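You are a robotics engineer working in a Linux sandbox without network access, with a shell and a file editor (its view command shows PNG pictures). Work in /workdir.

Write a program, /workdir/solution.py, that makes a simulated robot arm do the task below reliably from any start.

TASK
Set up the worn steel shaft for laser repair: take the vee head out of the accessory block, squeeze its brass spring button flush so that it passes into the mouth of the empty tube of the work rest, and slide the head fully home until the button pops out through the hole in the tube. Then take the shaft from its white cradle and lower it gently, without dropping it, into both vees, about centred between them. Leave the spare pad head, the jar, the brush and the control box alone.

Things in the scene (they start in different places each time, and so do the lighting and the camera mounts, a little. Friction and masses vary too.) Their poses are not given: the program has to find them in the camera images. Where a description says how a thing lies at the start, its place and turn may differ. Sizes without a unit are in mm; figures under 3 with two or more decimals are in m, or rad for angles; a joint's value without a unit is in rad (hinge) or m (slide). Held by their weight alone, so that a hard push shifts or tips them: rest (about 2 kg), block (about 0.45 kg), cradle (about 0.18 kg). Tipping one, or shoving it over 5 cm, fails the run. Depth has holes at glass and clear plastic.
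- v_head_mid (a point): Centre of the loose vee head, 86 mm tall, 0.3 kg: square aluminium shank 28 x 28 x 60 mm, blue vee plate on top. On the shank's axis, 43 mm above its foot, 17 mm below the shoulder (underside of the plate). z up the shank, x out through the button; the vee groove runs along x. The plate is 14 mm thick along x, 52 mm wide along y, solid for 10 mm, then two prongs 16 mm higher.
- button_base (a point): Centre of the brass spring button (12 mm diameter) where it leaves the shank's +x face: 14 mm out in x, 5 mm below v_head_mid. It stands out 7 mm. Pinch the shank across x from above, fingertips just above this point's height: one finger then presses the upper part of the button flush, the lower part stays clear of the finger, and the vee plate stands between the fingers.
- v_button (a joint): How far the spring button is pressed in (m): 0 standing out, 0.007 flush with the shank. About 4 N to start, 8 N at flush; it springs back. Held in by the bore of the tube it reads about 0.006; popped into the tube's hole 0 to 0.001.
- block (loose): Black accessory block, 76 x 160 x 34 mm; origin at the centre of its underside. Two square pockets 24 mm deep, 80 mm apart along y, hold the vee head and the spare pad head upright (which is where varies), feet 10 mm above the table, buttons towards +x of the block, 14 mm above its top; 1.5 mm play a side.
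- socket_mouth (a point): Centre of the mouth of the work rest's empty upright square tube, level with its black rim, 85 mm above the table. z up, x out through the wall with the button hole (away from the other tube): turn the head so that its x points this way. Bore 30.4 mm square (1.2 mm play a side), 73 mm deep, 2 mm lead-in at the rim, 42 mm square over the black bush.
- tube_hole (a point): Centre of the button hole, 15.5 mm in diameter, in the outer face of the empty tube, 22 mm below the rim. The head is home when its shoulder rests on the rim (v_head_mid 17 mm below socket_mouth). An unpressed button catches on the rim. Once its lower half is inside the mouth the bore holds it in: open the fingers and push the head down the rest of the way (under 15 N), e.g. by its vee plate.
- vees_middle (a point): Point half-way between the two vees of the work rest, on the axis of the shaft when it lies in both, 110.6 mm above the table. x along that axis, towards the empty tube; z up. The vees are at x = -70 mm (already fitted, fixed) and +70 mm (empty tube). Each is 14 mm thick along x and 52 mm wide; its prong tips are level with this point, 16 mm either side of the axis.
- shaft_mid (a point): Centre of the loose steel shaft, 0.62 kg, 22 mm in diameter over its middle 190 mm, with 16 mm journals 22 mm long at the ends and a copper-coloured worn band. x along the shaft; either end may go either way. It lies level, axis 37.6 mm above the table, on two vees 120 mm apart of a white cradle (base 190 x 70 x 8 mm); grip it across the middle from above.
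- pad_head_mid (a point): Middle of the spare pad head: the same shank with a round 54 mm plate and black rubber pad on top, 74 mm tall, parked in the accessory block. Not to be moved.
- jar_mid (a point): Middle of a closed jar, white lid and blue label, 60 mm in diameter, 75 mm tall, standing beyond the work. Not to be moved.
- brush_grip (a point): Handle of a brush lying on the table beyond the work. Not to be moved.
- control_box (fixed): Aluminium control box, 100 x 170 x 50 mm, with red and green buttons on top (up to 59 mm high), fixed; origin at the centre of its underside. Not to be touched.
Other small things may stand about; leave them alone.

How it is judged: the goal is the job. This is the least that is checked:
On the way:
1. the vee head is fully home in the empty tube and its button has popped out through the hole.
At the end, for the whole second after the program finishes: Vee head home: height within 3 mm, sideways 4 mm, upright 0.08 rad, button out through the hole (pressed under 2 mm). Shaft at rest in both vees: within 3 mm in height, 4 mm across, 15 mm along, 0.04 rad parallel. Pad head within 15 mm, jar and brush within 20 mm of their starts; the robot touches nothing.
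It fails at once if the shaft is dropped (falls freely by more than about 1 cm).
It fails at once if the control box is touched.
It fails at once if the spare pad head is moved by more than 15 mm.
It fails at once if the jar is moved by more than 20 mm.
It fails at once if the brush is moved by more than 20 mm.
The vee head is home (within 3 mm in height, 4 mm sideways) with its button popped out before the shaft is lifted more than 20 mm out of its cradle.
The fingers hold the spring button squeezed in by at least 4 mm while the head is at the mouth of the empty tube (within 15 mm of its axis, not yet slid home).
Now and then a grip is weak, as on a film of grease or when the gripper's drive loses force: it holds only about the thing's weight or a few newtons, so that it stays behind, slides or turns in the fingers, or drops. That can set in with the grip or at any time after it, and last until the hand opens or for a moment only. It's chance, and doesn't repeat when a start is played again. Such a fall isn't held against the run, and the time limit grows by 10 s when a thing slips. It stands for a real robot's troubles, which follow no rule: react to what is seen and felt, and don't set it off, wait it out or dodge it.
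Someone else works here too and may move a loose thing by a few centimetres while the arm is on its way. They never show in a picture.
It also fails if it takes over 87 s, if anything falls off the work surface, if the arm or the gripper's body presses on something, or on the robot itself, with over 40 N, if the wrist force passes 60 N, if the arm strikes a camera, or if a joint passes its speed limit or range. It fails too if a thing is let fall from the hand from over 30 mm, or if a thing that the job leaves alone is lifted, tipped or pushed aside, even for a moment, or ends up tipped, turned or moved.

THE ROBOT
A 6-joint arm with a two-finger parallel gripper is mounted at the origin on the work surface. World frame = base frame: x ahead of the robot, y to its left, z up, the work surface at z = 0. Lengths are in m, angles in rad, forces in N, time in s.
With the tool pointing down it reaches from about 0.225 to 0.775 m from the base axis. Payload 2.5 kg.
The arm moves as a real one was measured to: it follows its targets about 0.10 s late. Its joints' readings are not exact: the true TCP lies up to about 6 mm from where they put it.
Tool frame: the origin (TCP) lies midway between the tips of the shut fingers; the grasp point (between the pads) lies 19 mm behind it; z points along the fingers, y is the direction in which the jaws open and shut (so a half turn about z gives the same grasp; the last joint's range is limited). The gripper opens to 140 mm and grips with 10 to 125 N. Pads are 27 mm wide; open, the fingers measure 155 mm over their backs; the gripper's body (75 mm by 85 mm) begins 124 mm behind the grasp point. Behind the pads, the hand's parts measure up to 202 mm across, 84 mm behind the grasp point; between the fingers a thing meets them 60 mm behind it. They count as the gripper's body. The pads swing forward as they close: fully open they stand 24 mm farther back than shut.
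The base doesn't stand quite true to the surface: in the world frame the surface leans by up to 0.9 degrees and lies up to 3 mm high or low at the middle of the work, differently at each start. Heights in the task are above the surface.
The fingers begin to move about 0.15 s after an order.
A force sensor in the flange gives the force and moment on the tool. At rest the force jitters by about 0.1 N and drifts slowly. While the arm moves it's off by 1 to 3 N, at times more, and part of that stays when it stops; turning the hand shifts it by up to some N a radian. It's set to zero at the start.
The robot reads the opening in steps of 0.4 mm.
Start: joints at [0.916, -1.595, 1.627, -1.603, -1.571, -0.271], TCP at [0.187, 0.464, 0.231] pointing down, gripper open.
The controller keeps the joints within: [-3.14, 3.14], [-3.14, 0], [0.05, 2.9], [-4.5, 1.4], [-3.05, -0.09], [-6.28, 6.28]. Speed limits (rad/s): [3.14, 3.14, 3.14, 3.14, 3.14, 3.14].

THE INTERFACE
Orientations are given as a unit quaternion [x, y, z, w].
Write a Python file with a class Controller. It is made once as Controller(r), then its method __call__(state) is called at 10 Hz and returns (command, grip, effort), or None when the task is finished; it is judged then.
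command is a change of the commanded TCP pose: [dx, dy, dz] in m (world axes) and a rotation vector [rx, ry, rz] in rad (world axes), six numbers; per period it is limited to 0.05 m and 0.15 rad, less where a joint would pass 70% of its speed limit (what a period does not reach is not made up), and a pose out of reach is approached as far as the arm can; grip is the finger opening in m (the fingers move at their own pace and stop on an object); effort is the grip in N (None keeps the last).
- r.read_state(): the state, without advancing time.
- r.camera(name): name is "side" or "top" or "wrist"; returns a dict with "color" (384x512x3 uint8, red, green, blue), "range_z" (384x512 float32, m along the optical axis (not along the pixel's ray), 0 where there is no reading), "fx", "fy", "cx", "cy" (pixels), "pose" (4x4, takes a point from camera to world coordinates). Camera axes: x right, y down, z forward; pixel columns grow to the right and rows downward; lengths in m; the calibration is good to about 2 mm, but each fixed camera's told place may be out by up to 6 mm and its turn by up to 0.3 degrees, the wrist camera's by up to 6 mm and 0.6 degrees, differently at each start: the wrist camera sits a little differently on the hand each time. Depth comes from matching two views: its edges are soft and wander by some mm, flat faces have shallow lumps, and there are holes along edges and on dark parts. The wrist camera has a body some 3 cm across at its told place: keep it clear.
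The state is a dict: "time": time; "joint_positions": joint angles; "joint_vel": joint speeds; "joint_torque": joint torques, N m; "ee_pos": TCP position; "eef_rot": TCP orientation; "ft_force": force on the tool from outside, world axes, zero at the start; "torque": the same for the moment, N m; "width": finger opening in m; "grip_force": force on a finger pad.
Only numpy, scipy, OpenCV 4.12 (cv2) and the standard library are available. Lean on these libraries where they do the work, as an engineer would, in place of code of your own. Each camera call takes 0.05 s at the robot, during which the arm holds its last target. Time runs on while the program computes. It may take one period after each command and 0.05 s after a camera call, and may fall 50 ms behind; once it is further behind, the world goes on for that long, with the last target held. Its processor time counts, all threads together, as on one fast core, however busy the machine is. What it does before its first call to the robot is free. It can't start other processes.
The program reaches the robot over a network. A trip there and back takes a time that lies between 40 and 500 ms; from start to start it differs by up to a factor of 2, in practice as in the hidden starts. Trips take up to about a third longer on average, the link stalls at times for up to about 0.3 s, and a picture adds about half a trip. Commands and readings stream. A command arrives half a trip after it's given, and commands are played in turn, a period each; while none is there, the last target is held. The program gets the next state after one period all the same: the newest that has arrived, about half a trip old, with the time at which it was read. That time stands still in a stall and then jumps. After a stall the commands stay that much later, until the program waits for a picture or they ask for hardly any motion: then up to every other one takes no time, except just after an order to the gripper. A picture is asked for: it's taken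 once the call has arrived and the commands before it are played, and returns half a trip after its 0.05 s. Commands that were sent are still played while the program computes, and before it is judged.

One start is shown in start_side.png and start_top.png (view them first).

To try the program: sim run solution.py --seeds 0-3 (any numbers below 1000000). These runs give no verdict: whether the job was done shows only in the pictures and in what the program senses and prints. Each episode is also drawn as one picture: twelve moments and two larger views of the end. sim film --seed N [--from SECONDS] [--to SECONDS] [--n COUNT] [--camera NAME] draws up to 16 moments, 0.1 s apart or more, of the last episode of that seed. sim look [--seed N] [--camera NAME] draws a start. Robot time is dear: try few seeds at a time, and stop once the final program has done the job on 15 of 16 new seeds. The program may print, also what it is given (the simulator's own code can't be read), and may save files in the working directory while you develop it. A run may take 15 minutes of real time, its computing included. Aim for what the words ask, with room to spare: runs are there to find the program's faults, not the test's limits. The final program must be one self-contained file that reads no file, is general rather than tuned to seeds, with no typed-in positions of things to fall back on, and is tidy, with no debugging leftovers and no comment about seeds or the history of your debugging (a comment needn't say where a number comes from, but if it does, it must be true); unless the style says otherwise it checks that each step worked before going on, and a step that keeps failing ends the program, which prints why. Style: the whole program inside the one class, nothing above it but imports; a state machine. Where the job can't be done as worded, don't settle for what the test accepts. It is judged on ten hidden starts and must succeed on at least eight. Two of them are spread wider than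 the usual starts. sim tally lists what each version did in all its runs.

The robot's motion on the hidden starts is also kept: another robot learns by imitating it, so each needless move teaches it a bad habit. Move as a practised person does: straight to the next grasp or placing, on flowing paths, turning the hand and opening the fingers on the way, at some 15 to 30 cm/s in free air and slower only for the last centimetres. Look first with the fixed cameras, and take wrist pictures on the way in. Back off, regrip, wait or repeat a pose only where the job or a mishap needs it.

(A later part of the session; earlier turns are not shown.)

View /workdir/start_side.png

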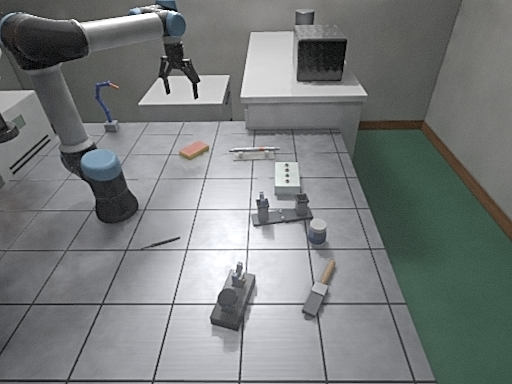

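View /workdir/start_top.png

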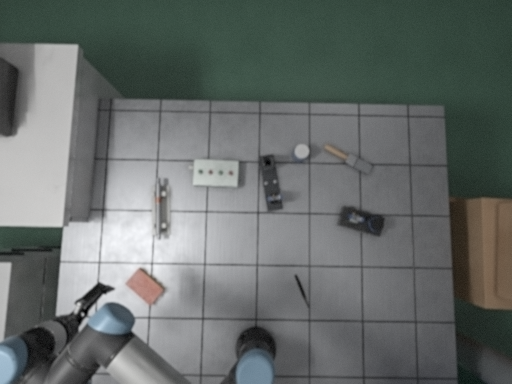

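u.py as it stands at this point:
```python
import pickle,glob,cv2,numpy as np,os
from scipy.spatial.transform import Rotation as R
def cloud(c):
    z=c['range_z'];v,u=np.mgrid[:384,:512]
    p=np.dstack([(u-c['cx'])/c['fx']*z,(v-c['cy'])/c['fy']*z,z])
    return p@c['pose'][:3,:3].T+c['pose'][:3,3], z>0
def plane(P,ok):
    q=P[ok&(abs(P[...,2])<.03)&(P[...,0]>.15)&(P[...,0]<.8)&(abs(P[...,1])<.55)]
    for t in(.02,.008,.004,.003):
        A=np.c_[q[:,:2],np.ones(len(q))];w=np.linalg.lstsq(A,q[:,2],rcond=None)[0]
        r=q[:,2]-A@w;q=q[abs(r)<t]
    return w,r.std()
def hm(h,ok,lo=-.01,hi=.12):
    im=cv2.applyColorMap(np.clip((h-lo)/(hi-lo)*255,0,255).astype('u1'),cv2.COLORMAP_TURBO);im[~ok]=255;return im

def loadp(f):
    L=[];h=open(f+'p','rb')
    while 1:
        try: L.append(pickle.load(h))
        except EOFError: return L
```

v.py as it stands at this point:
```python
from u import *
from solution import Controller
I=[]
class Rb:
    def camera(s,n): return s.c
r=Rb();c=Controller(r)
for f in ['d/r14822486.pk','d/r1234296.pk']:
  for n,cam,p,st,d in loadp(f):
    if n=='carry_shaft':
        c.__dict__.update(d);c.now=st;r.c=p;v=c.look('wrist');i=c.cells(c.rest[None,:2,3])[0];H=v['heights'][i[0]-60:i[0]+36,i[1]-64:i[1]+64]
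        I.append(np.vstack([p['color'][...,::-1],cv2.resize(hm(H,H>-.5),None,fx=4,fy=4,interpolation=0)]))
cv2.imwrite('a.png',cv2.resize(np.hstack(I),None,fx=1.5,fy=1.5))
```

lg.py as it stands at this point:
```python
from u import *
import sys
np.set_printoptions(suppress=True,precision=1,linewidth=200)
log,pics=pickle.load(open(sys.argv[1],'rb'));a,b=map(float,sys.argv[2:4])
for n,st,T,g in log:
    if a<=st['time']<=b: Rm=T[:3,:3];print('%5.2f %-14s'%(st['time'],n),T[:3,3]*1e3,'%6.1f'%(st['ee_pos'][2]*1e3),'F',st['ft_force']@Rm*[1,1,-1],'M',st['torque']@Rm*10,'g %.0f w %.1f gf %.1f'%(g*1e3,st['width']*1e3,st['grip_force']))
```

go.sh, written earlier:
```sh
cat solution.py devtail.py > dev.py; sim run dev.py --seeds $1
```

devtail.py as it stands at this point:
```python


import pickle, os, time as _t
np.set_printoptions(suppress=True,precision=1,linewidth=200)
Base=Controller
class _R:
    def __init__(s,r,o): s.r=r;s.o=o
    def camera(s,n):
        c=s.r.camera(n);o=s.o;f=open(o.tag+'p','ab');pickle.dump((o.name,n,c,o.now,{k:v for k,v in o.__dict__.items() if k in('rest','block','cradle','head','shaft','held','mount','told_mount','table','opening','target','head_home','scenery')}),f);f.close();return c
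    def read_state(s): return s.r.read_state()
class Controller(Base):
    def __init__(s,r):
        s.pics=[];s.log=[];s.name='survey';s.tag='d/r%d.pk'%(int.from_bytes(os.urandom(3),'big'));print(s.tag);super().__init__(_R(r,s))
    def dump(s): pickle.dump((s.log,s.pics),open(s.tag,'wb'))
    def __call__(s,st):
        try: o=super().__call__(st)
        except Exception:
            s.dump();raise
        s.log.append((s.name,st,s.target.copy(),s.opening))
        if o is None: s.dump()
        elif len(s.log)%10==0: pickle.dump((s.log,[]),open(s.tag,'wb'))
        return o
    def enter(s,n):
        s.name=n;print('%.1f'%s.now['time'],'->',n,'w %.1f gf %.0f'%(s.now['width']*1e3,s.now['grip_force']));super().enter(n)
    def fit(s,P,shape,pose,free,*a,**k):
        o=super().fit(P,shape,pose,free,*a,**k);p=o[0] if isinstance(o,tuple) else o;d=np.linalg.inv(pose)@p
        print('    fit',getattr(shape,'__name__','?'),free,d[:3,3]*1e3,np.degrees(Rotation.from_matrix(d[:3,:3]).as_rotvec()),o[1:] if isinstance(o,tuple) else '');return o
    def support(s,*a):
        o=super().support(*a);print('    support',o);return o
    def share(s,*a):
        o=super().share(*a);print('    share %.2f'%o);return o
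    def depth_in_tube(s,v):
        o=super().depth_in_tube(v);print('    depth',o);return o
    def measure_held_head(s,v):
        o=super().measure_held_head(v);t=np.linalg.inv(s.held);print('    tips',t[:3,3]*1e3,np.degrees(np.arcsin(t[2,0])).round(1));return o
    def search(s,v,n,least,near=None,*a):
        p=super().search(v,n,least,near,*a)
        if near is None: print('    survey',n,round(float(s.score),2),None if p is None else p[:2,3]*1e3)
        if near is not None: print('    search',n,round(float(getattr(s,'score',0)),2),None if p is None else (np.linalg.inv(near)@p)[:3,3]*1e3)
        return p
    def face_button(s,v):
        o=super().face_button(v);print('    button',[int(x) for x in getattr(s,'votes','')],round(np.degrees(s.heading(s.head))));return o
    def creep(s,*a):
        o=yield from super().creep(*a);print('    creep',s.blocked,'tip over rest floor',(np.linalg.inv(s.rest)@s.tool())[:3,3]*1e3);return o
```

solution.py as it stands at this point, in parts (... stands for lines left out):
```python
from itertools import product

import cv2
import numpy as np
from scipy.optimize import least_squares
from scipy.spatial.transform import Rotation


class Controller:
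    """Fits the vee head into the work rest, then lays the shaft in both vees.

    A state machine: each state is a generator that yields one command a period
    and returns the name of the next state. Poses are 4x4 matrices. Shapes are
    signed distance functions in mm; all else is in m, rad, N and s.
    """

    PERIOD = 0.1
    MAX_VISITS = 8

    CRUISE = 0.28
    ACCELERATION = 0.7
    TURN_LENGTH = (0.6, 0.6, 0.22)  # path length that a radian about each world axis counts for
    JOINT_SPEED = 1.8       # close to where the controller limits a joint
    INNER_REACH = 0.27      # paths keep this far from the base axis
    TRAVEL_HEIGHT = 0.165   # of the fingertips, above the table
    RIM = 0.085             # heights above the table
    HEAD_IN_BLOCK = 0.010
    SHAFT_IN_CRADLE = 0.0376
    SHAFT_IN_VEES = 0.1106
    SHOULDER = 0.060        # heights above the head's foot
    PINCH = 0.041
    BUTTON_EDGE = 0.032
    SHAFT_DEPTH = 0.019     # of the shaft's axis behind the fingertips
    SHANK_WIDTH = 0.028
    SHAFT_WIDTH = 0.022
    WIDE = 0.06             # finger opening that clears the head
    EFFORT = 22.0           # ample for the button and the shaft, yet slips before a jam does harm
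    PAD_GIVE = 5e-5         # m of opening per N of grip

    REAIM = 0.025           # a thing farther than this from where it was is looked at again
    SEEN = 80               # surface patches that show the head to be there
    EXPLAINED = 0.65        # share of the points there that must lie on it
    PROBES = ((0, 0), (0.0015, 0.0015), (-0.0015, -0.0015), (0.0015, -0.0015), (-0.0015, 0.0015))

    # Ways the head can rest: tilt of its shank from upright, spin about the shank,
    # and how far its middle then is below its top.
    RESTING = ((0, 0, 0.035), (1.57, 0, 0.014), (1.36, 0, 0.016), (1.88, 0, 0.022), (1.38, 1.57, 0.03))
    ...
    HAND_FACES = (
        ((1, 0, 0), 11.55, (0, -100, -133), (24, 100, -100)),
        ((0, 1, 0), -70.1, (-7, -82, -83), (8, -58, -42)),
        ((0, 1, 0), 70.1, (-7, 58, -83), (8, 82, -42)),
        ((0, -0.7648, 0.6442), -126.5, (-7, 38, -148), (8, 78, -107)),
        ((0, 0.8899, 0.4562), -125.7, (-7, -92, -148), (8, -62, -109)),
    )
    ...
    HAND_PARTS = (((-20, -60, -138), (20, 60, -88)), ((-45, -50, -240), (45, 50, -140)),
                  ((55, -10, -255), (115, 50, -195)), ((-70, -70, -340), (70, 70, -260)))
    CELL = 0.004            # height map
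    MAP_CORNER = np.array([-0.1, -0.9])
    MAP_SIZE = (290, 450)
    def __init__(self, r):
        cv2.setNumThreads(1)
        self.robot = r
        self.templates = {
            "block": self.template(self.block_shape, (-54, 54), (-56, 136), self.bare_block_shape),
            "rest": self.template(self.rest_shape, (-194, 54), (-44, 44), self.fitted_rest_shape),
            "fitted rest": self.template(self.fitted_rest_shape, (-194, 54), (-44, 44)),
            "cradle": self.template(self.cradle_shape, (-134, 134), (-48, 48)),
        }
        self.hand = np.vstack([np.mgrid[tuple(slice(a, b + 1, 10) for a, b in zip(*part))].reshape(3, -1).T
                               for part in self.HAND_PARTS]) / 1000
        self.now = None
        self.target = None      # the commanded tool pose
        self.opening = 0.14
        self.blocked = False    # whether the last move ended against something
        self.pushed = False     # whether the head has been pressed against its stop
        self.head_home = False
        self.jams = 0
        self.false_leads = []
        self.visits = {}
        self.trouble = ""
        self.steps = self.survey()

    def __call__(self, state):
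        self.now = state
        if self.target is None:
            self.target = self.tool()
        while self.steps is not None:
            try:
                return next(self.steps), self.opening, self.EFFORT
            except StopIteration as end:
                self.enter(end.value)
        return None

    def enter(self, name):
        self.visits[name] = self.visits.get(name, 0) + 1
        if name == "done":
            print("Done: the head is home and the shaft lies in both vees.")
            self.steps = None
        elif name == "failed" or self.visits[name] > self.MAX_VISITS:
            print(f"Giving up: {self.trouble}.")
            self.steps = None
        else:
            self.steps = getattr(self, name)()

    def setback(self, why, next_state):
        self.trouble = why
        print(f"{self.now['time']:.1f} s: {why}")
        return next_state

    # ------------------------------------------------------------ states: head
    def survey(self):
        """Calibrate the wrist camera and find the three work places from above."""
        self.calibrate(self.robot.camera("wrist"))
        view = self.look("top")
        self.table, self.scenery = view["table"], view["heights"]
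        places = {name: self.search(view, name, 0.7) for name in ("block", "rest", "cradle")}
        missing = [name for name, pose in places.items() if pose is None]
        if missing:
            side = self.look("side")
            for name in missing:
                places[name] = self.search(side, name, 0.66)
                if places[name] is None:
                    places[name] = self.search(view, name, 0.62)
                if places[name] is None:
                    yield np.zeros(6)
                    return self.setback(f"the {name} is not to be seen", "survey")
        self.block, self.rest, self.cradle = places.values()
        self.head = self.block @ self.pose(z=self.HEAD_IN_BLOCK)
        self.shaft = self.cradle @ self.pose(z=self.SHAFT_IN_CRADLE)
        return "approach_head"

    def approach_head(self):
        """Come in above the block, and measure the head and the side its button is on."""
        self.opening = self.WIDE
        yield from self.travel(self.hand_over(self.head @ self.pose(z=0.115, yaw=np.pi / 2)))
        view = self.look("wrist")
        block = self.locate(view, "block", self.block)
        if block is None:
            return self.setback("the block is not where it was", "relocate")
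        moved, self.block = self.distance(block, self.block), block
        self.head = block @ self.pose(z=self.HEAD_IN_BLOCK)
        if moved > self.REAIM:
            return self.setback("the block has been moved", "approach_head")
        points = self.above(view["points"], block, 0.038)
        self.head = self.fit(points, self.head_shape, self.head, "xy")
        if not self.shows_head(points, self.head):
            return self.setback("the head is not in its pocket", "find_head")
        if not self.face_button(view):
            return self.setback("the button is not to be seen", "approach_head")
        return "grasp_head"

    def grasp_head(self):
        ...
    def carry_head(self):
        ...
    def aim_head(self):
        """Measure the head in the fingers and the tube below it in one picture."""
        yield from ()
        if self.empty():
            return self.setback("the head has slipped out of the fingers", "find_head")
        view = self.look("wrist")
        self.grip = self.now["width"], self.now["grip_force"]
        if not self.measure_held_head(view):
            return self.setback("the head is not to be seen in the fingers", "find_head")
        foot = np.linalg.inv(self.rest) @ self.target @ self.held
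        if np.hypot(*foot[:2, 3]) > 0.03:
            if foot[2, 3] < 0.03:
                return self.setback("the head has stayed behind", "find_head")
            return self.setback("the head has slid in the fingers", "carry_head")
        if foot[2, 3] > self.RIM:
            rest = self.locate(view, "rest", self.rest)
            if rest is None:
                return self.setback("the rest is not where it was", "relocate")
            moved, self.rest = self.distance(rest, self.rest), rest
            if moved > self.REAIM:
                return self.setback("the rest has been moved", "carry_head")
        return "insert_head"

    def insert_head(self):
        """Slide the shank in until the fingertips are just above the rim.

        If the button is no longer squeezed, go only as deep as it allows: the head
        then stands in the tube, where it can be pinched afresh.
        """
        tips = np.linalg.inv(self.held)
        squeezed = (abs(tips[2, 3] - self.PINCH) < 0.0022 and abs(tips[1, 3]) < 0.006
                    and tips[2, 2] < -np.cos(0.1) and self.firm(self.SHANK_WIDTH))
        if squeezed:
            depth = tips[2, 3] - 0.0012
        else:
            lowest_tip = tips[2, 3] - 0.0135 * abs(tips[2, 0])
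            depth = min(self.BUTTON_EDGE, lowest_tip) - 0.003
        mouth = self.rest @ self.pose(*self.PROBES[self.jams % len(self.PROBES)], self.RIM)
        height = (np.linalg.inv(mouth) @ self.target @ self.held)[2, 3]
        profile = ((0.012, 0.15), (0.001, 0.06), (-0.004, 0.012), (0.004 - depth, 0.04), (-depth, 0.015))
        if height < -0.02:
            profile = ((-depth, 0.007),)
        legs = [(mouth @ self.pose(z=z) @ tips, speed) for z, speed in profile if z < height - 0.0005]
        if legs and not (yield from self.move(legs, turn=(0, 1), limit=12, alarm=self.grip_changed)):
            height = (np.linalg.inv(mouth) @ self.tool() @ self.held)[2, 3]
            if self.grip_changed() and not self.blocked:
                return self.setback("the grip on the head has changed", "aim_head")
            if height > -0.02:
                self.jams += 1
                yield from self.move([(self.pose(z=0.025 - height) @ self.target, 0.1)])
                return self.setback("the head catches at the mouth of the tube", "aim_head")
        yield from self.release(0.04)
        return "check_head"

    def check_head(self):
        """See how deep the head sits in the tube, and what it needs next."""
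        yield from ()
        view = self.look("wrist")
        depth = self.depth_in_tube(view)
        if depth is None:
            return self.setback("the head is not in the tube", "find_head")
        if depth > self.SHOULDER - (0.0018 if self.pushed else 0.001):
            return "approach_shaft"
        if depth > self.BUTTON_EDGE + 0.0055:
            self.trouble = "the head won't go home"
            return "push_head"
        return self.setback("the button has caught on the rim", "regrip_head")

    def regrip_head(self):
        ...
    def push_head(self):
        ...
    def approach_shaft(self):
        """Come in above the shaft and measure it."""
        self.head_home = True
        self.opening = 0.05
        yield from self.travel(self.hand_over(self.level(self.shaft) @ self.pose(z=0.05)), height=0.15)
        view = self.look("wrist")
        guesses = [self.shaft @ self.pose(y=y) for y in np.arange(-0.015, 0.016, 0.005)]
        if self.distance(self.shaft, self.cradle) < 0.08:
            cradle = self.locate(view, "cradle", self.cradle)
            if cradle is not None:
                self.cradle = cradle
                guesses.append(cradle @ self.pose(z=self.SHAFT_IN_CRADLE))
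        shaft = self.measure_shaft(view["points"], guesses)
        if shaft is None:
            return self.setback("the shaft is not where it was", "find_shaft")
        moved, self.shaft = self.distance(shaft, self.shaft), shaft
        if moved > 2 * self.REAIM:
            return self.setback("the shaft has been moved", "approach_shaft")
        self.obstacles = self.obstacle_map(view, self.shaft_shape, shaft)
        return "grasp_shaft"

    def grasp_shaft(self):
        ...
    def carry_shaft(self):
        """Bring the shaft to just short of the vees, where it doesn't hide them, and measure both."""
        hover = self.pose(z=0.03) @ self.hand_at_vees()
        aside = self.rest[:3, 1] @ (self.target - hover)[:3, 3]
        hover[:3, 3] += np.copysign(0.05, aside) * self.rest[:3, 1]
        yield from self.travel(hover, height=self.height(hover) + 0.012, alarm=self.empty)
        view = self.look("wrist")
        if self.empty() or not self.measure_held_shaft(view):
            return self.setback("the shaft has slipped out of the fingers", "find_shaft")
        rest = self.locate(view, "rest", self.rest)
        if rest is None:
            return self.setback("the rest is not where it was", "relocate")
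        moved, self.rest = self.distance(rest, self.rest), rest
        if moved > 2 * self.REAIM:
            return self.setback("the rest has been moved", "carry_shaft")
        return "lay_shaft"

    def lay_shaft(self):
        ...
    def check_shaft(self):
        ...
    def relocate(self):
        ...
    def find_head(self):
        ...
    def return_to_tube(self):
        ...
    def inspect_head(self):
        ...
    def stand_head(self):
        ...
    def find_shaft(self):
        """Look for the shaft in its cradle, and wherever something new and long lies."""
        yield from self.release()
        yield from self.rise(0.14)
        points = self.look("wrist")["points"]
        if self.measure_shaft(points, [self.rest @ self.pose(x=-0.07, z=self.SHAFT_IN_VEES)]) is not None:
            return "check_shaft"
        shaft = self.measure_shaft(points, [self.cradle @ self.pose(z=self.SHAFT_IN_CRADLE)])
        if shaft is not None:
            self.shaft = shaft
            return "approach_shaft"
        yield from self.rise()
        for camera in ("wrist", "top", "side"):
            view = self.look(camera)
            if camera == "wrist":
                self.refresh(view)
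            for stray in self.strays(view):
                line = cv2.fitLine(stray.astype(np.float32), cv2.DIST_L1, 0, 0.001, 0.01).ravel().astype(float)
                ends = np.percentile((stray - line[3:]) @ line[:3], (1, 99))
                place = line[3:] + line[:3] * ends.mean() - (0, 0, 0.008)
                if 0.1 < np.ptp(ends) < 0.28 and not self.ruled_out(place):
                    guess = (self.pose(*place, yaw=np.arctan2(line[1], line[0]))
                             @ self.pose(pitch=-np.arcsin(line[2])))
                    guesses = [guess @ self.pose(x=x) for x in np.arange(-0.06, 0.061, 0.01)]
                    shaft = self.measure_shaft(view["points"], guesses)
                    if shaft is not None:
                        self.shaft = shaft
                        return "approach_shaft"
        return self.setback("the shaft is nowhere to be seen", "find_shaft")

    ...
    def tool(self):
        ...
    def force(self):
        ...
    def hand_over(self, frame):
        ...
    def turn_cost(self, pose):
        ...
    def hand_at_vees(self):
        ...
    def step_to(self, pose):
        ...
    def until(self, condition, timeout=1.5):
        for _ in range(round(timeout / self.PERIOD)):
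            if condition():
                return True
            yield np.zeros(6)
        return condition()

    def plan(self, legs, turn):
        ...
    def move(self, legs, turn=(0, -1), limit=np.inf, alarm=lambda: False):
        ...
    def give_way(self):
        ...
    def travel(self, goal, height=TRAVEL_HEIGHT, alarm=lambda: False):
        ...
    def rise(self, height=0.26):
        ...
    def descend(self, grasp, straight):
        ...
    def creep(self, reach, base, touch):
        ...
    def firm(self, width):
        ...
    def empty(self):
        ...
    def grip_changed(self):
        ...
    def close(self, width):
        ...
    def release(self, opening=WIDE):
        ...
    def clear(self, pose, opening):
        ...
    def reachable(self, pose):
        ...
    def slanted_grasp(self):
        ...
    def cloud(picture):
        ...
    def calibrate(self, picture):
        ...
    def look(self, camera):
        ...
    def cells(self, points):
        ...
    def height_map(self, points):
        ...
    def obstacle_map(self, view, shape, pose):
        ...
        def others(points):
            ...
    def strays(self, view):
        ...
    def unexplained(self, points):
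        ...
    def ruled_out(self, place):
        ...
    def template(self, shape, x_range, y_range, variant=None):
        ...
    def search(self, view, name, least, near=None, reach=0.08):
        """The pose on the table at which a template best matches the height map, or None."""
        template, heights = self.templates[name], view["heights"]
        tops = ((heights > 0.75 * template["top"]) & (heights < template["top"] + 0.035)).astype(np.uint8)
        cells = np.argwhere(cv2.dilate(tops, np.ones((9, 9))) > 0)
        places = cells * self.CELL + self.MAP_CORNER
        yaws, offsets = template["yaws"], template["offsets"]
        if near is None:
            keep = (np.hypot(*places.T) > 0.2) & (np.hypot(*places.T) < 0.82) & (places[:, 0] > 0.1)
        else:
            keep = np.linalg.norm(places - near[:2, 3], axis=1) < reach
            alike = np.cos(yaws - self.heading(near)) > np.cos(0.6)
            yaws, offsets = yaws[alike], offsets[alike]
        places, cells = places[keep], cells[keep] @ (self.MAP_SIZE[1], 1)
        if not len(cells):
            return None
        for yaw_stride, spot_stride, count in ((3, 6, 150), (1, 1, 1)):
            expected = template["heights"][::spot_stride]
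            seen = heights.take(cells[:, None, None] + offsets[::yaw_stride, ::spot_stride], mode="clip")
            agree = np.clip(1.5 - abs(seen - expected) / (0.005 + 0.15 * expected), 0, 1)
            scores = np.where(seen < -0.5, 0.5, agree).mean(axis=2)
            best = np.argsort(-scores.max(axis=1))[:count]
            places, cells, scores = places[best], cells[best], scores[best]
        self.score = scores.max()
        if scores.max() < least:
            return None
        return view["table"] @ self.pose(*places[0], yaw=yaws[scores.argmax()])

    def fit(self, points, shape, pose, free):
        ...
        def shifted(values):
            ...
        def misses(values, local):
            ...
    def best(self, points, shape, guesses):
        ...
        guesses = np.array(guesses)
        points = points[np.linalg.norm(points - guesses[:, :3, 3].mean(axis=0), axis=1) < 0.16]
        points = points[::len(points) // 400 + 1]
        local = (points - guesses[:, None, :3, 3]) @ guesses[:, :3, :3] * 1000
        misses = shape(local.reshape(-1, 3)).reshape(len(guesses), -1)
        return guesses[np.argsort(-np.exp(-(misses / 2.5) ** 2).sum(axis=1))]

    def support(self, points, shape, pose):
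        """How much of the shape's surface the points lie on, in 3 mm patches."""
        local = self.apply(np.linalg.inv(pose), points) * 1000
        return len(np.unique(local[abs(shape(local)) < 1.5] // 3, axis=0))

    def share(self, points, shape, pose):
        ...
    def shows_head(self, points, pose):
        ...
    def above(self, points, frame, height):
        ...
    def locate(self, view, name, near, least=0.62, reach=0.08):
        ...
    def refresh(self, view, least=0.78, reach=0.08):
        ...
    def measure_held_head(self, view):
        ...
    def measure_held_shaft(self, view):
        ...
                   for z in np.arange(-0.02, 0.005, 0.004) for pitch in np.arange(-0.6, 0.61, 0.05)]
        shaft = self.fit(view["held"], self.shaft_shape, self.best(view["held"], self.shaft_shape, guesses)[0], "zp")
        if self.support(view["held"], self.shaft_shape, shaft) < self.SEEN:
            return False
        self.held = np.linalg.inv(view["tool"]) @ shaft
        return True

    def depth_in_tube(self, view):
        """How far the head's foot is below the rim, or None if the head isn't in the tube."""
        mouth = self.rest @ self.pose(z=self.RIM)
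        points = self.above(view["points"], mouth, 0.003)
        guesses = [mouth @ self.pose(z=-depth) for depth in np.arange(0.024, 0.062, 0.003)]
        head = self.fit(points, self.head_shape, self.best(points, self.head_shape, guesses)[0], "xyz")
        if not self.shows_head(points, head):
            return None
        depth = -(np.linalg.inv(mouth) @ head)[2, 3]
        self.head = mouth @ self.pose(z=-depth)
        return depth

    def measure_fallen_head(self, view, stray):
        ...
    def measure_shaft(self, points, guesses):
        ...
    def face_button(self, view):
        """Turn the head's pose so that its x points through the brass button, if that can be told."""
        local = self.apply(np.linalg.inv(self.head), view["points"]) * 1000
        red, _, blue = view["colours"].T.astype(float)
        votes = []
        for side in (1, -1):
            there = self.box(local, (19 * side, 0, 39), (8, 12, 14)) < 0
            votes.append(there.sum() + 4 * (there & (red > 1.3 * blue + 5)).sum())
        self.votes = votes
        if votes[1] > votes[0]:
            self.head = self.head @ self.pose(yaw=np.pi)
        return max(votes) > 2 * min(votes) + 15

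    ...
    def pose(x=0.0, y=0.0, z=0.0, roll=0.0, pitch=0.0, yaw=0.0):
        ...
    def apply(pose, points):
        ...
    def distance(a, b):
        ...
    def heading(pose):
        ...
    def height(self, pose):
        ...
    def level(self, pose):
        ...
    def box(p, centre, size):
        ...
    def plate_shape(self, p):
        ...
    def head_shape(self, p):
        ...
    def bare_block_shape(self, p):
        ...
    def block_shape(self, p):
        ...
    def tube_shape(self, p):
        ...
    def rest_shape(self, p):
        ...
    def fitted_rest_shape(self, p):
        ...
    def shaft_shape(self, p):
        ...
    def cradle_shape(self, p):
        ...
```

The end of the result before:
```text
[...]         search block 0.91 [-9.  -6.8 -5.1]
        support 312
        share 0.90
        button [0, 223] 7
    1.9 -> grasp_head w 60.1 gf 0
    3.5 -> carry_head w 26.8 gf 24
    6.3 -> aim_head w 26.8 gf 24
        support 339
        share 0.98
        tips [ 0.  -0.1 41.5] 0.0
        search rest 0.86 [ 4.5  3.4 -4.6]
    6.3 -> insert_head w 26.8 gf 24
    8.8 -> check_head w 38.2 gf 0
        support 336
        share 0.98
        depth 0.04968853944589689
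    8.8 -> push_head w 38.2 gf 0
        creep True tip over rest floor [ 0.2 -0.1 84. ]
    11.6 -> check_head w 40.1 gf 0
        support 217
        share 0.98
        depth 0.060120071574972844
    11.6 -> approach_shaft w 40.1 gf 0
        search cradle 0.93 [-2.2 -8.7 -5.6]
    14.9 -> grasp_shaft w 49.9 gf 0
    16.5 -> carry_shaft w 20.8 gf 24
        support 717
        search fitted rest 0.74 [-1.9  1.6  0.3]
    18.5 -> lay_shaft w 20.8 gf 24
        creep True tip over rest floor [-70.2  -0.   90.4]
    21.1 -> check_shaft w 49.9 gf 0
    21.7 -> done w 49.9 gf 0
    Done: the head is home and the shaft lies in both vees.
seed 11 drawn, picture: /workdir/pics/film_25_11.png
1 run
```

```bash
cd /workdir; cat > v.py <<'E'
from u import *
np.set_printoptions(suppress=True,precision=0)
for f,t,rest in [('d/r7263391.pk',7.6,None),('d/r12398453.pk',7.2,None),('d/r869642.pk',6.6,None)]:
    log,_=pickle.load(open(f,'rb'));T=loadp(f)[2][4]['rest']
    for n,st,_,g in log:
        if abs(st['time']-t)<.35: print(f,n,round(st['time'],2),(np.linalg.inv(T)@np.r_[st['ee_pos'],1])[:3]*1e3)
log,_=pickle.load(open('d/r17299362.pk','rb'))
print([ (st['ee_pos']*1e3) for n,st,_,g in log if abs(st['time']-2.6)<.12],[st['ee_pos']*1e3 for n,st,_,g in log if n=='aim_head' or n=='insert_head'][:1],[st['ee_pos']*1e3 for n,st,_,g in log if n=='lay_shaft'][-1])
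f='d/r7263391.pk';p=[x for x in loadp(f) if x[0]=='approach_shaft'][0][2]
cv2.imwrite('a.png',cv2.resize(cv2.convertScaleAbs(p['color'][150:330,140:320,::-1],alpha=1.6),None,fx=5,fy=5,interpolation=cv2.INTER_CUBIC))
E
python3 v.py; python3 lg.py d/r465297.pk 8.3 9.6
```

View /workdir/a.png

```text
d/r7263391.pk insert_head 7.25 [ -0.   0. 185.]
d/r7263391.pk insert_head 7.37 [ -0.   0. 184.]
d/r7263391.pk insert_head 7.47 [ -1.   1. 179.]
d/r7263391.pk insert_head 7.56 [ -4.   2. 171.]
d/r7263391.pk insert_head 7.67 [ -6.   4. 160.]
d/r7263391.pk insert_head 7.76 [ -7.   4. 154.]
d/r7263391.pk insert_head 7.87 [ -7.   4. 150.]
d/r12398453.pk carry_head 6.88 [-51. 173. 147.]
d/r12398453.pk carry_head 6.97 [-58. 174. 121.]
d/r12398453.pk carry_head 7.08 [-60. 174.  95.]
d/r12398453.pk carry_head 7.17 [-60. 174.  75.]
d/r12398453.pk carry_head 7.28 [-61. 174.  57.]
d/r12398453.pk carry_head 7.37 [-61. 175.  49.]
d/r12398453.pk carry_head 7.47 [-61. 175.  46.]
d/r869642.pk carry_head 6.26 [-36. 172. 165.]
d/r869642.pk carry_head 6.36 [-52. 173. 146.]
d/r869642.pk carry_head 6.47 [-59. 174. 118.]
d/r869642.pk carry_head 6.57 [-60. 174.  93.]
d/r869642.pk carry_head 6.64 [-60. 174.  76.]
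d/r869642.pk carry_head 6.77 [-61. 174.  57.]
d/r869642.pk carry_head 6.87 [-61. 175.  48.]
[array([379.,  44., 197.]), array([390.,  19., 195.])] [array([647., 106., 155.])] [582.  82.  85.]
 8.42 insert_head    [677.8 -91.6 141.4]  152.8 F [-1.4 -0.5 -2.1] M [-0.5  0.2  0.4] g 0 w 26.8 gf 24.8
 8.51 insert_head    [677.7 -88.8 133.6]  152.6 F [-2.2 -0.3 -1.6] M [-0.4 -0.3  0.6] g 0 w 26.8 gf 24.8
 8.62 insert_head    [677.6 -88.5 127.7]  149.6 F [-2.  -1.  -0.3] M [-0.5 -0.8  0.5] g 0 w 26.8 gf 24.8
 8.72 insert_head    [677.6 -88.4 124.7]  142.6 F [-1.2 -0.6 -2.5] M [-0.4  0.5  0.5] g 0 w 26.8 gf 24.8
 8.82 insert_head    [677.6 -88.4 123.5]  135.1 F [-1.3 -0.1 -3.3] M [-0.7  1.   0.6] g 0 w 26.8 gf 24.8
 8.93 insert_head    [677.5 -88.4 122.3]  128.5 F [-1.1 -0.5 -3.1] M [-0.6  0.3  0.6] g 0 w 26.8 gf 24.8
 9.01 insert_head    [677.5 -88.4 118.9]  125.4 F [-1.3 -0.2 -2.3] M [-0.6  0.1  0.4] g 0 w 26.8 gf 24.8
 9.10 insert_head    [677.4 -88.3 115. ]  123.8 F [-1.9 -1.8  3.2] M [4.5 1.  0.5] g 0 w 26.8 gf 25.4
 9.22 insert_head    [677.8 -88.6 124.2]  123.2 F [-1.  -4.  15.4] M [14.   5.4  0.1] g 0 w 26.8 gf 26.7
 9.32 insert_head    [677.8 -88.6 124.2]  122.2 F [-3.3 -8.  34. ] M [27.5 -1.8 -0.3] g 0 w 26.8 gf 29.5
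 9.42 insert_head    [677.8 -88.6 126.8]  121.2 F [-5.5 -7.6 37. ] M [ 24.8 -10.1   0.5] g 0 w 26.8 gf 33.0
 9.52 insert_head    [677.8 -88.6 134.1]  123.1 F [-1.3 -0.6 -2.4] M [-0.1  0.8  0.6] g 0 w 26.8 gf 28.4
```

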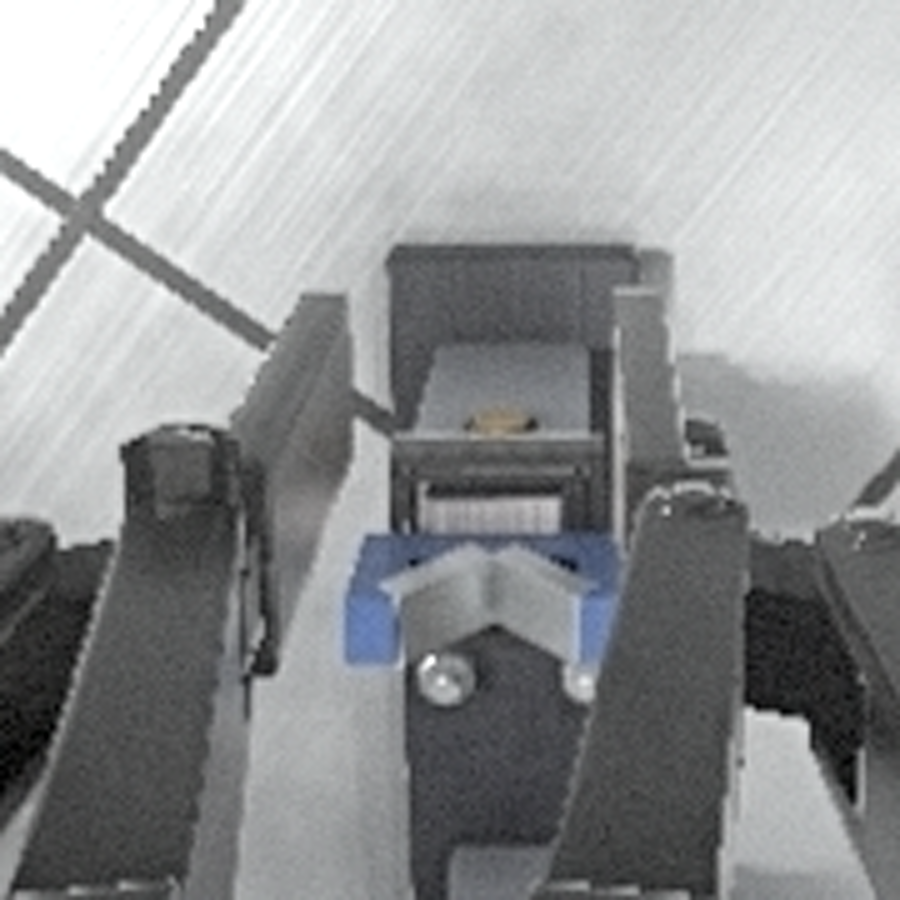

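```bash
cd /workdir; python3 - <<'E'
s=open('solution.py').read()
def rep(a,b,n=1):
    global s
    assert s.count(a)>=1,a
    s=s.replace(a,b)
def sub(start,end,new):
    global s
    a=s.index(start);b=s.index(end,a);s=s[:a]+new+s[b:]
sub('        self.visits = {}','    def setback','''        self.trouble = ""
        self.commands = self.run()

    def __call__(self, state):
        self.now = state
        command = next(self.commands, None)
        return None if command is None else (command, self.opening, self.EFFORT)

    def run(self):
        """Go from state to state until the job is done or a step has failed too often."""
        self.target = self.tool()
        state, visits = "survey", Counter()
        while state not in ("done", "failed") and visits[state] < self.MAX_VISITS:
            visits[state] += 1
            outcome = getattr(self, state)()
            state = outcome if isinstance(outcome, str) else (yield from outcome)
        if state == "done":
            print("Done: the head is home and the shaft lies in both vees.")
        else:
            print(f"Giving up: {self.trouble}.")

''')
rep('from itertools import product\n','from collections import Counter\nfrom itertools import product\n')
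rep('        yield from ()\n','');rep('                    yield np.zeros(6)\n                    return self.setback(f','                    return self.setback(f')
rep('        self.score = scores.max()\n','');rep('        self.votes = votes\n','')
rep('''each state is a generator that yields one command a period
    and returns the name of the next state. Poses''','''each state is a method that yields one command a period while
    it moves, and returns the name of the next state. Poses''')
sub('        profile = ((0.012, 0.15)','    def check_head','''        profile = ((0.012, 0.15), (0.001, 0.06), (-0.005, 0.012), (0.004 - depth, 0.04), (-depth, 0.015))
        if height < -0.02:
            profile = ((-depth, 0.007),)
        legs = [(mouth @ self.pose(z=z) @ tips, speed) for z, speed in profile if z < height - 0.0005]
        if legs and not (yield from self.move(legs, turn=(0, 1), limit=9, alarm=self.grip_changed)):
            if not self.blocked:
                return self.setback("the grip on the head has changed", "aim_head")
            if (np.linalg.inv(mouth) @ self.tool() @ self.held)[2, 3] > -0.02:
                self.jams += 1
                return self.setback("the head catches at the mouth of the tube", "withdraw_head")
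        if height > 0:
            rest = self.locate(self.look("wrist"), "rest", self.rest)
            if rest is not None and self.distance(rest, self.rest) > 0.012:
                self.rest = rest
                return self.setback("the head has missed the tube", "withdraw_head")
        self.rest, self.jams = mouth @ self.pose(z=-self.RIM), 0
        yield from self.release(0.04)
        return "check_head"

    def withdraw_head(self):
        """Lift the foot clear of the rim for another try."""
        foot = (np.linalg.inv(self.rest) @ self.target @ self.held)[2, 3]
        yield from self.move([(self.pose(z=self.RIM + 0.025 - foot) @ self.target, 0.1)])
        return "aim_head"

''')
rep('REAIM = 0.025 ','REAIM = 0.04  ');rep('2 * self.REAIM','self.REAIM')
rep('if np.hypot(*foot[:2, 3]) > 0.03:','if np.hypot(*foot[:2, 3]) > self.REAIM:')
rep('''        view = self.look("wrist")
        if self.empty() or not self.measure_held_shaft(view):
''','''        view = None if self.empty() else self.look("wrist")
        if view is None or not self.measure_held_shaft(view):
''')
rep('''        yield from self.rise(0.14)
''','''        yield from self.rise(self.SHAFT_IN_CRADLE + 0.05)
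''')
open('solution.py','w').write(s)
s=open('devtail.py').read()
a=s.index("    def enter");b=s.index("    def fit")
s=s[:a]+'''    def __getattribute__(s,n):
        v=object.__getattribute__(s,n)
        if n in STATES:
            s.name=n;print('%.1f'%s.now['time'],'->',n,'w %.1f gf %.0f'%(s.now['width']*1e3,s.now['grip_force']))
        return v
'''+s[b:]
s=s.replace("Base=Controller","Base=Controller\nSTATES={n for n in dir(Base) if n.endswith(('_head','_shaft','relocate','to_tube')) and not n.startswith(('measure','shows'))}-{'depth_in_tube'}")
s=s.replace("round(float(s.score),2),","").replace("round(float(getattr(s,'score',0)),2),","")
a=s.index("    def fit");b=s.index("    def support");s=s[:a]+s[b:]
a=s.index("    def support");b=s.index("    def depth_in");s=s[:a]+s[b:]
s=s.replace("s.log.append((s.name,st,s.target.copy()","s.log.append((s.name,st,s.target.copy()").replace("pickle.dump((s.log,s.pics)","pickle.dump((s.log,[])")
open('devtail.py','w').write(s)
E
sh go.sh 20-27 > o.txt; grep -v "survey \|search\|-> \|button \[" o.txt
```

```text
seed 20: ran (21.16 s, 0.21 s of it while the program computed)
  peaks (forces smoothed over 0.04 s; joint_speed as a share of its limit): {'wrist_N': 11.38, 'joint_speed': 0.44}; upsets: ['rest was moved 26 mm at 3.0 s']
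  printed:
    d/r4691271.pk
        tips [ 0.   0.4 41.6] 0.0
        depth 0.060348469000752095
        creep True tip over rest floor [-70.1  -0.1  90.5]
    Done: the head is home and the shaft lies in both vees.
seed 21: ran (25.06 s, 0.13 s of it while the program computed)
  peaks (forces smoothed over 0.04 s; joint_speed as a share of its limit): {'wrist_N': 11.67, 'joint_speed': 0.22}
  printed:
    d/r1476059.pk
        tips [ 0.  -0.1 41.3] -0.0
        depth 0.04322516508188458
        creep True tip over rest floor [ 0.2 -0.1 85. ]
        depth 0.059600519729042005
        creep True tip over rest floor [-70.2  -0.3  90.8]
    Done: the head is home and the shaft lies in both vees.
seed 22: ran (20.01 s, 0.16 s of it while the program computed)
  peaks (forces smoothed over 0.04 s; joint_speed as a share of its limit): {'wrist_N': 8.69, 'joint_speed': 0.38}
  printed:
    d/r4688863.pk
        tips [ 0.   0.2 41.6] -0.0
        depth 0.06007237529216973
        creep True tip over rest floor [-70.1   0.4  90.7]
    Done: the head is home and the shaft lies in both vees.
seed 23: ran (27.33 s, 0.21 s of it while the program computed)
  peaks (forces smoothed over 0.04 s; joint_speed as a share of its limit): {'wrist_N': 13.61, 'joint_speed': 0.39}; upsets: ['rest was moved 27 mm at 2.5 s']
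  printed:
    d/r13145342.pk
        tips [ 0.   0.2 44.2] 0.0
        depth 0.03367253094721188
    10.1 s: the button has caught on the rim
        depth 0.04235317493801707
        creep True tip over rest floor [ 0.2 -0.1 84.9]
        depth 0.05962665622112071
        creep True tip over rest floor [-70.2   0.4  91.6]
    Done: the head is home and the shaft lies in both vees.
seed 24: ran (20.82 s, 0.08 s of it while the program computed)
  peaks (forces smoothed over 0.04 s; joint_speed as a share of its limit): {'wrist_N': 14.04, 'joint_speed': 0.42}; upsets: ['rest was moved 35 mm at 2.1 s']
  printed:
    d/r12716576.pk
        tips [-0.   0.6 41.2] 0.0
        depth 0.05965889828060298
        creep True tip over rest floor [-70.1   0.4  91.3]
    Done: the head is home and the shaft lies in both vees.
seed 25: ran (20.72 s, 0.11 s of it while the program computed)
  peaks (forces smoothed over 0.04 s; joint_speed as a share of its limit): {'wrist_N': 9.39, 'joint_speed': 0.41}
  printed:
    d/r6659006.pk
        tips [ 0.  -0.  41.2] -0.0
        depth 0.059852428924202804
        creep True tip over rest floor [-70.2   0.3  91.6]
    Done: the head is home and the shaft lies in both vees.
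seed 26: ran (24.45 s, 0.09 s of it while the program computed)
  peaks (forces smoothed over 0.04 s; joint_speed as a share of its limit): {'wrist_N': 8.15, 'joint_speed': 0.31}
  printed:
    d/r15656259.pk
        tips [ 0.  -0.1 41.9] 0.0
        depth 0.056884501168537036
        creep False tip over rest floor [ 0.1 -0.1 83.5]
        depth 0.06049486584933451
        creep True tip over rest floor [-70.2  -0.   90.8]
    Done: the head is home and the shaft lies in both vees.
seed 27: ran (24.47 s, 0.17 s of it while the program computed)
  peaks (forces smoothed over 0.04 s; joint_speed as a share of its limit): {'wrist_N': 15.83, 'joint_speed': 0.43}; upsets: ['rest was moved 32 mm at 2.3 s']
  printed:
    d/r13795218.pk
        tips [ 0.  -0.1 41.1] -0.0
    7.4 s: the rest has been moved
        tips [-0.  -0.1 41. ] -0.0
        depth 0.048318408516459264
        creep True tip over rest floor [ 0.4 -0.1 85. ]
        depth 0.05943050081911112
        creep True tip over rest floor [-70.1   0.   91.7]
    Done: the head is home and the shaft lies in both vees.
seed 20 drawn, picture: /workdir/pics/film_33_20.png
seed 21 drawn, picture: /workdir/pics/film_33_21.png
seed 22 drawn, picture: /workdir/pics/film_33_22.png
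seed 23 drawn, picture: /workdir/pics/film_33_23.png
seed 24 drawn, picture: /workdir/pics/film_33_24.png
seed 25 drawn, picture: /workdir/pics/film_33_25.png
seed 26 drawn, picture: /workdir/pics/film_33_26.png
seed 27 drawn, picture: /workdir/pics/film_33_27.png
8 run
```

```bash
cd /workdir; python3 lg.py d/r13145342.pk 5 8 | cut -c1-130; cat > v.py <<'E'
from u import *
im=np.full((900,1800,3),255,'u1')
for k,f in enumerate(['d/r1476059.pk','d/r6659006.pk','d/r4691271.pk']):
    log,_=pickle.load(open(f,'rb'));t=np.array([l[1]['time'] for l in log]);p=np.array([l[1]['ee_pos'] for l in log]);w=np.array([l[1]['width'] for l in log])
    v=np.linalg.norm(np.diff(p,axis=0),axis=1)/np.maximum(np.diff(t),1e-3)
    for y,c in((np.r_[0,v]*800,(0,0,255)),(p[:,2]*1000,(255,0,0)),(w*1000,(0,150,0))): cv2.polylines(im,[np.c_[t*72,290+300*k-y].astype('i4')],0,c,1)
    cv2.line(im,(0,290+300*k),(1800,290+300*k),0)
cv2.imwrite('a.png',im)
E
python3 v.py
```

View /workdir/a.png

View /workdir/pics/film_33_26.png

```text
 5.00 grasp_head     [ 591.4 -261.    59.4]   87.2 F [ 4.5 -0.7  0.8] M [-0.   0.1  1.4] g 60 w 60.1 gf 0.0
 5.10 grasp_head     [ 591.4 -261.    54.7]   77.1 F [ 4.7 -1.3  1.3] M [-0.2  0.1  1.4] g 60 w 60.1 gf 0.0
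 5.20 grasp_head     [ 591.4 -261.    51.8]   67.4 F [ 4.6 -1.  -1. ] M [-0.2  0.2  1.4] g 60 w 60.1 gf 0.0
 5.28 grasp_head     [ 591.4 -261.    51.8]   61.1 F [ 4.2 -1.3  0.2] M [-0.   0.1  1.4] g 0 w 60.1 gf 0.0
 5.41 grasp_head     [ 591.4 -261.    51.8]   55.0 F [ 3.6 -1.5 -0. ] M [-0.2  0.1  1.3] g 0 w 60.1 gf 0.0
 5.49 grasp_head     [ 591.4 -261.    51.8]   52.5 F [ 4.  -1.5 -0.3] M [-0.1  0.1  1.2] g 0 w 60.1 gf 0.0
 5.61 grasp_head     [ 591.4 -261.    51.8]   51.8 F [ 4.4 -1.5  0. ] M [-0.1  0.   1.3] g 0 w 52.2 gf 0.0
 5.71 grasp_head     [ 591.4 -261.    51.8]   52.1 F [ 2.9 -7.   9.2] M [12.6 -3.3  1.4] g 0 w 27.6 gf 9.6
 5.81 carry_head     [ 591.4 -261.    55.1]   52.3 F [ 4.3 -2.7  4.7] M [ 3.8 -0.1  1.6] g 0 w 26.8 gf 24.7
 5.89 carry_head     [ 591.4 -261.    63.9]   52.3 F [ 4.3 -2.7  4.7] M [ 3.8 -0.2  1.6] g 0 w 26.8 gf 24.7
 6.01 carry_head     [ 591.4 -261.    73.5]   52.6 F [ 4.3 -1.7 -2.9] M [-0.1  0.2  1.3] g 0 w 26.8 gf 24.0
 6.11 carry_head     [ 591.4 -261.    85.9]   55.9 F [ 3.9 -1.3 -3.8] M [-0.1  0.1  1.2] g 0 w 26.8 gf 24.0
 6.20 carry_head     [ 591.4 -261.   104.7]   63.2 F [ 3.8 -0.9 -2.9] M [-0.4  0.   1.3] g 0 w 26.8 gf 24.0
 6.28 carry_head     [ 591.4 -261.   129.8]   71.2 F [ 4.6 -1.8 -3.2] M [-0.4  0.   1.2] g 0 w 26.8 gf 24.0
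 6.40 carry_head     [ 591.8 -256.2  156. ]   85.7 F [ 3.6 -1.1 -3.7] M [-0.2  0.2  1.2] g 0 w 26.8 gf 24.0
 6.50 carry_head     [ 593.  -237.9  174.9]  104.1 F [ 4.2 -2.2 -4. ] M [-0.2  0.1  1.2] g 0 w 26.8 gf 24.0
 6.61 carry_head     [ 594.8 -212.4  182.7]  130.3 F [ 2.2 -2.4 -3.5] M [ 0.  -1.2  1.3] g 0 w 26.8 gf 24.0
 6.70 carry_head     [ 596.6 -185.6  183.9]  153.1 F [ 1.7 -0.9 -1.5] M [ 0.7 -3.9  1.4] g 0 w 26.8 gf 24.1
 6.79 carry_head     [ 598.5 -158.8  183.7]  170.8 F [ 1.5 -1.4 -0.3] M [ 0.3 -2.7  1.2] g 0 w 26.8 gf 24.1
 6.91 carry_head     [ 600.4 -132.   183.5]  181.4 F [ 4.4  2.7 -2. ] M [-7.9  1.4  1.2] g 0 w 26.8 gf 24.6
 6.99 carry_head     [ 602.2 -105.2  183.3]  183.3 F [ 4.2 -1.4 -1.8] M [-0.   0.1  1.2] g 0 w 26.8 gf 24.6
 7.06 carry_head     [604.1 -78.5 182.2]  183.5 F [ 3.8 -1.  -2.9] M [-0.   0.1  1.2] g 0 w 26.8 gf 24.6
 7.06 carry_head     [605.6 -56.2 178.9]  183.5 F [ 3.8 -1.  -2.9] M [-0.   0.1  1.2] g 0 w 26.8 gf 24.6
 7.31 carry_head     [606.6 -41.2 173.1]  183.2 F [ 6.6 -0.3 -3.1] M [-2.   6.5  1.1] g 0 w 26.8 gf 24.6
 7.40 carry_head     [607.1 -35.1 165.9]  183.0 F [-0.4 -2.5 -2.8] M [ 2.  -7.1  1.2] g 0 w 26.8 gf 24.6
 7.50 carry_head     [607.1 -34.7 162.7]  181.9 F [ 4.  -0.9 -2.9] M [-0.1  0.3  1.1] g 0 w 26.8 gf 24.6
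 7.61 insert_head    [609.1 -32.7 160.6]  178.8 F [ 4.6  0.3 -2. ] M [-0.6  2.4  1. ] g 0 w 26.8 gf 24.6
```

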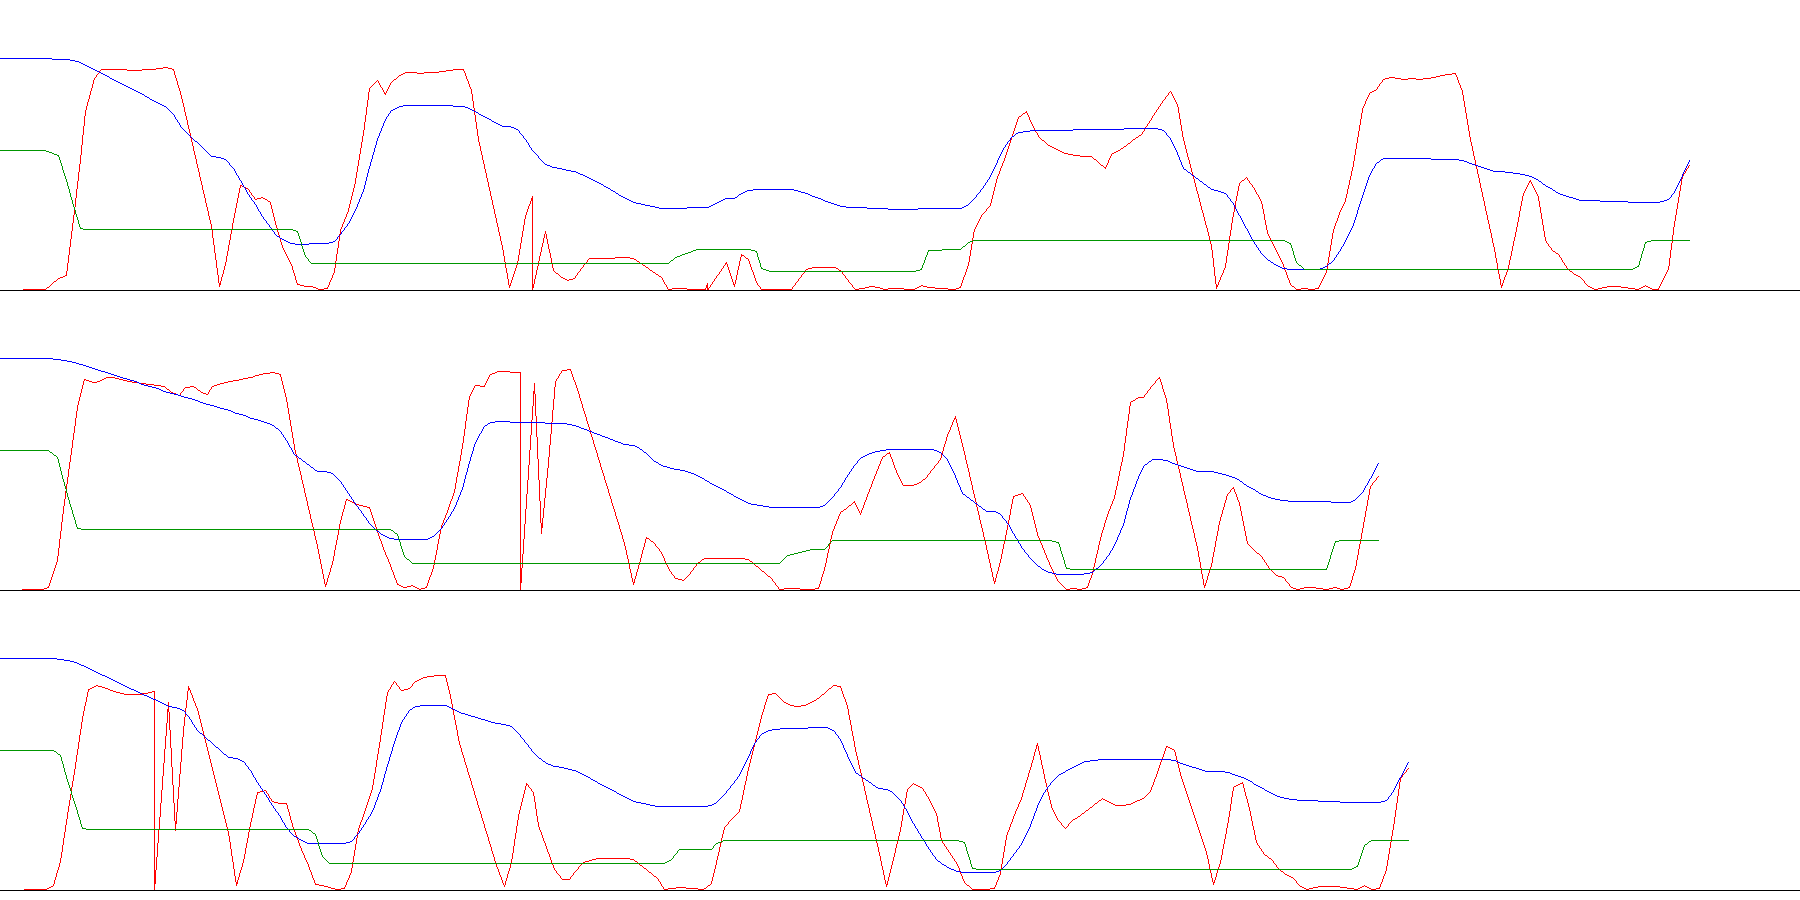

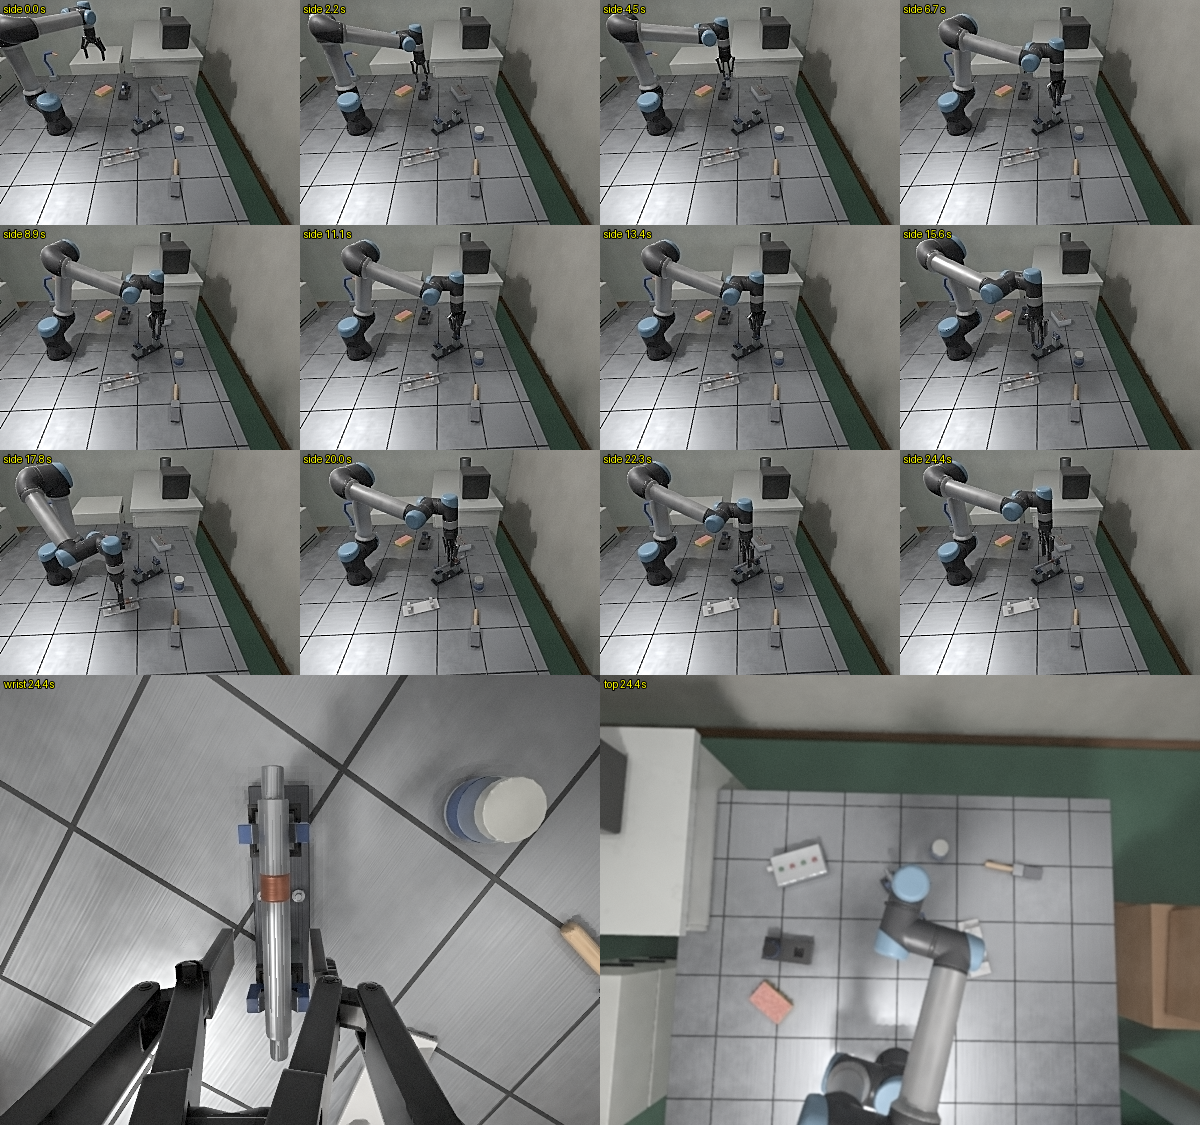

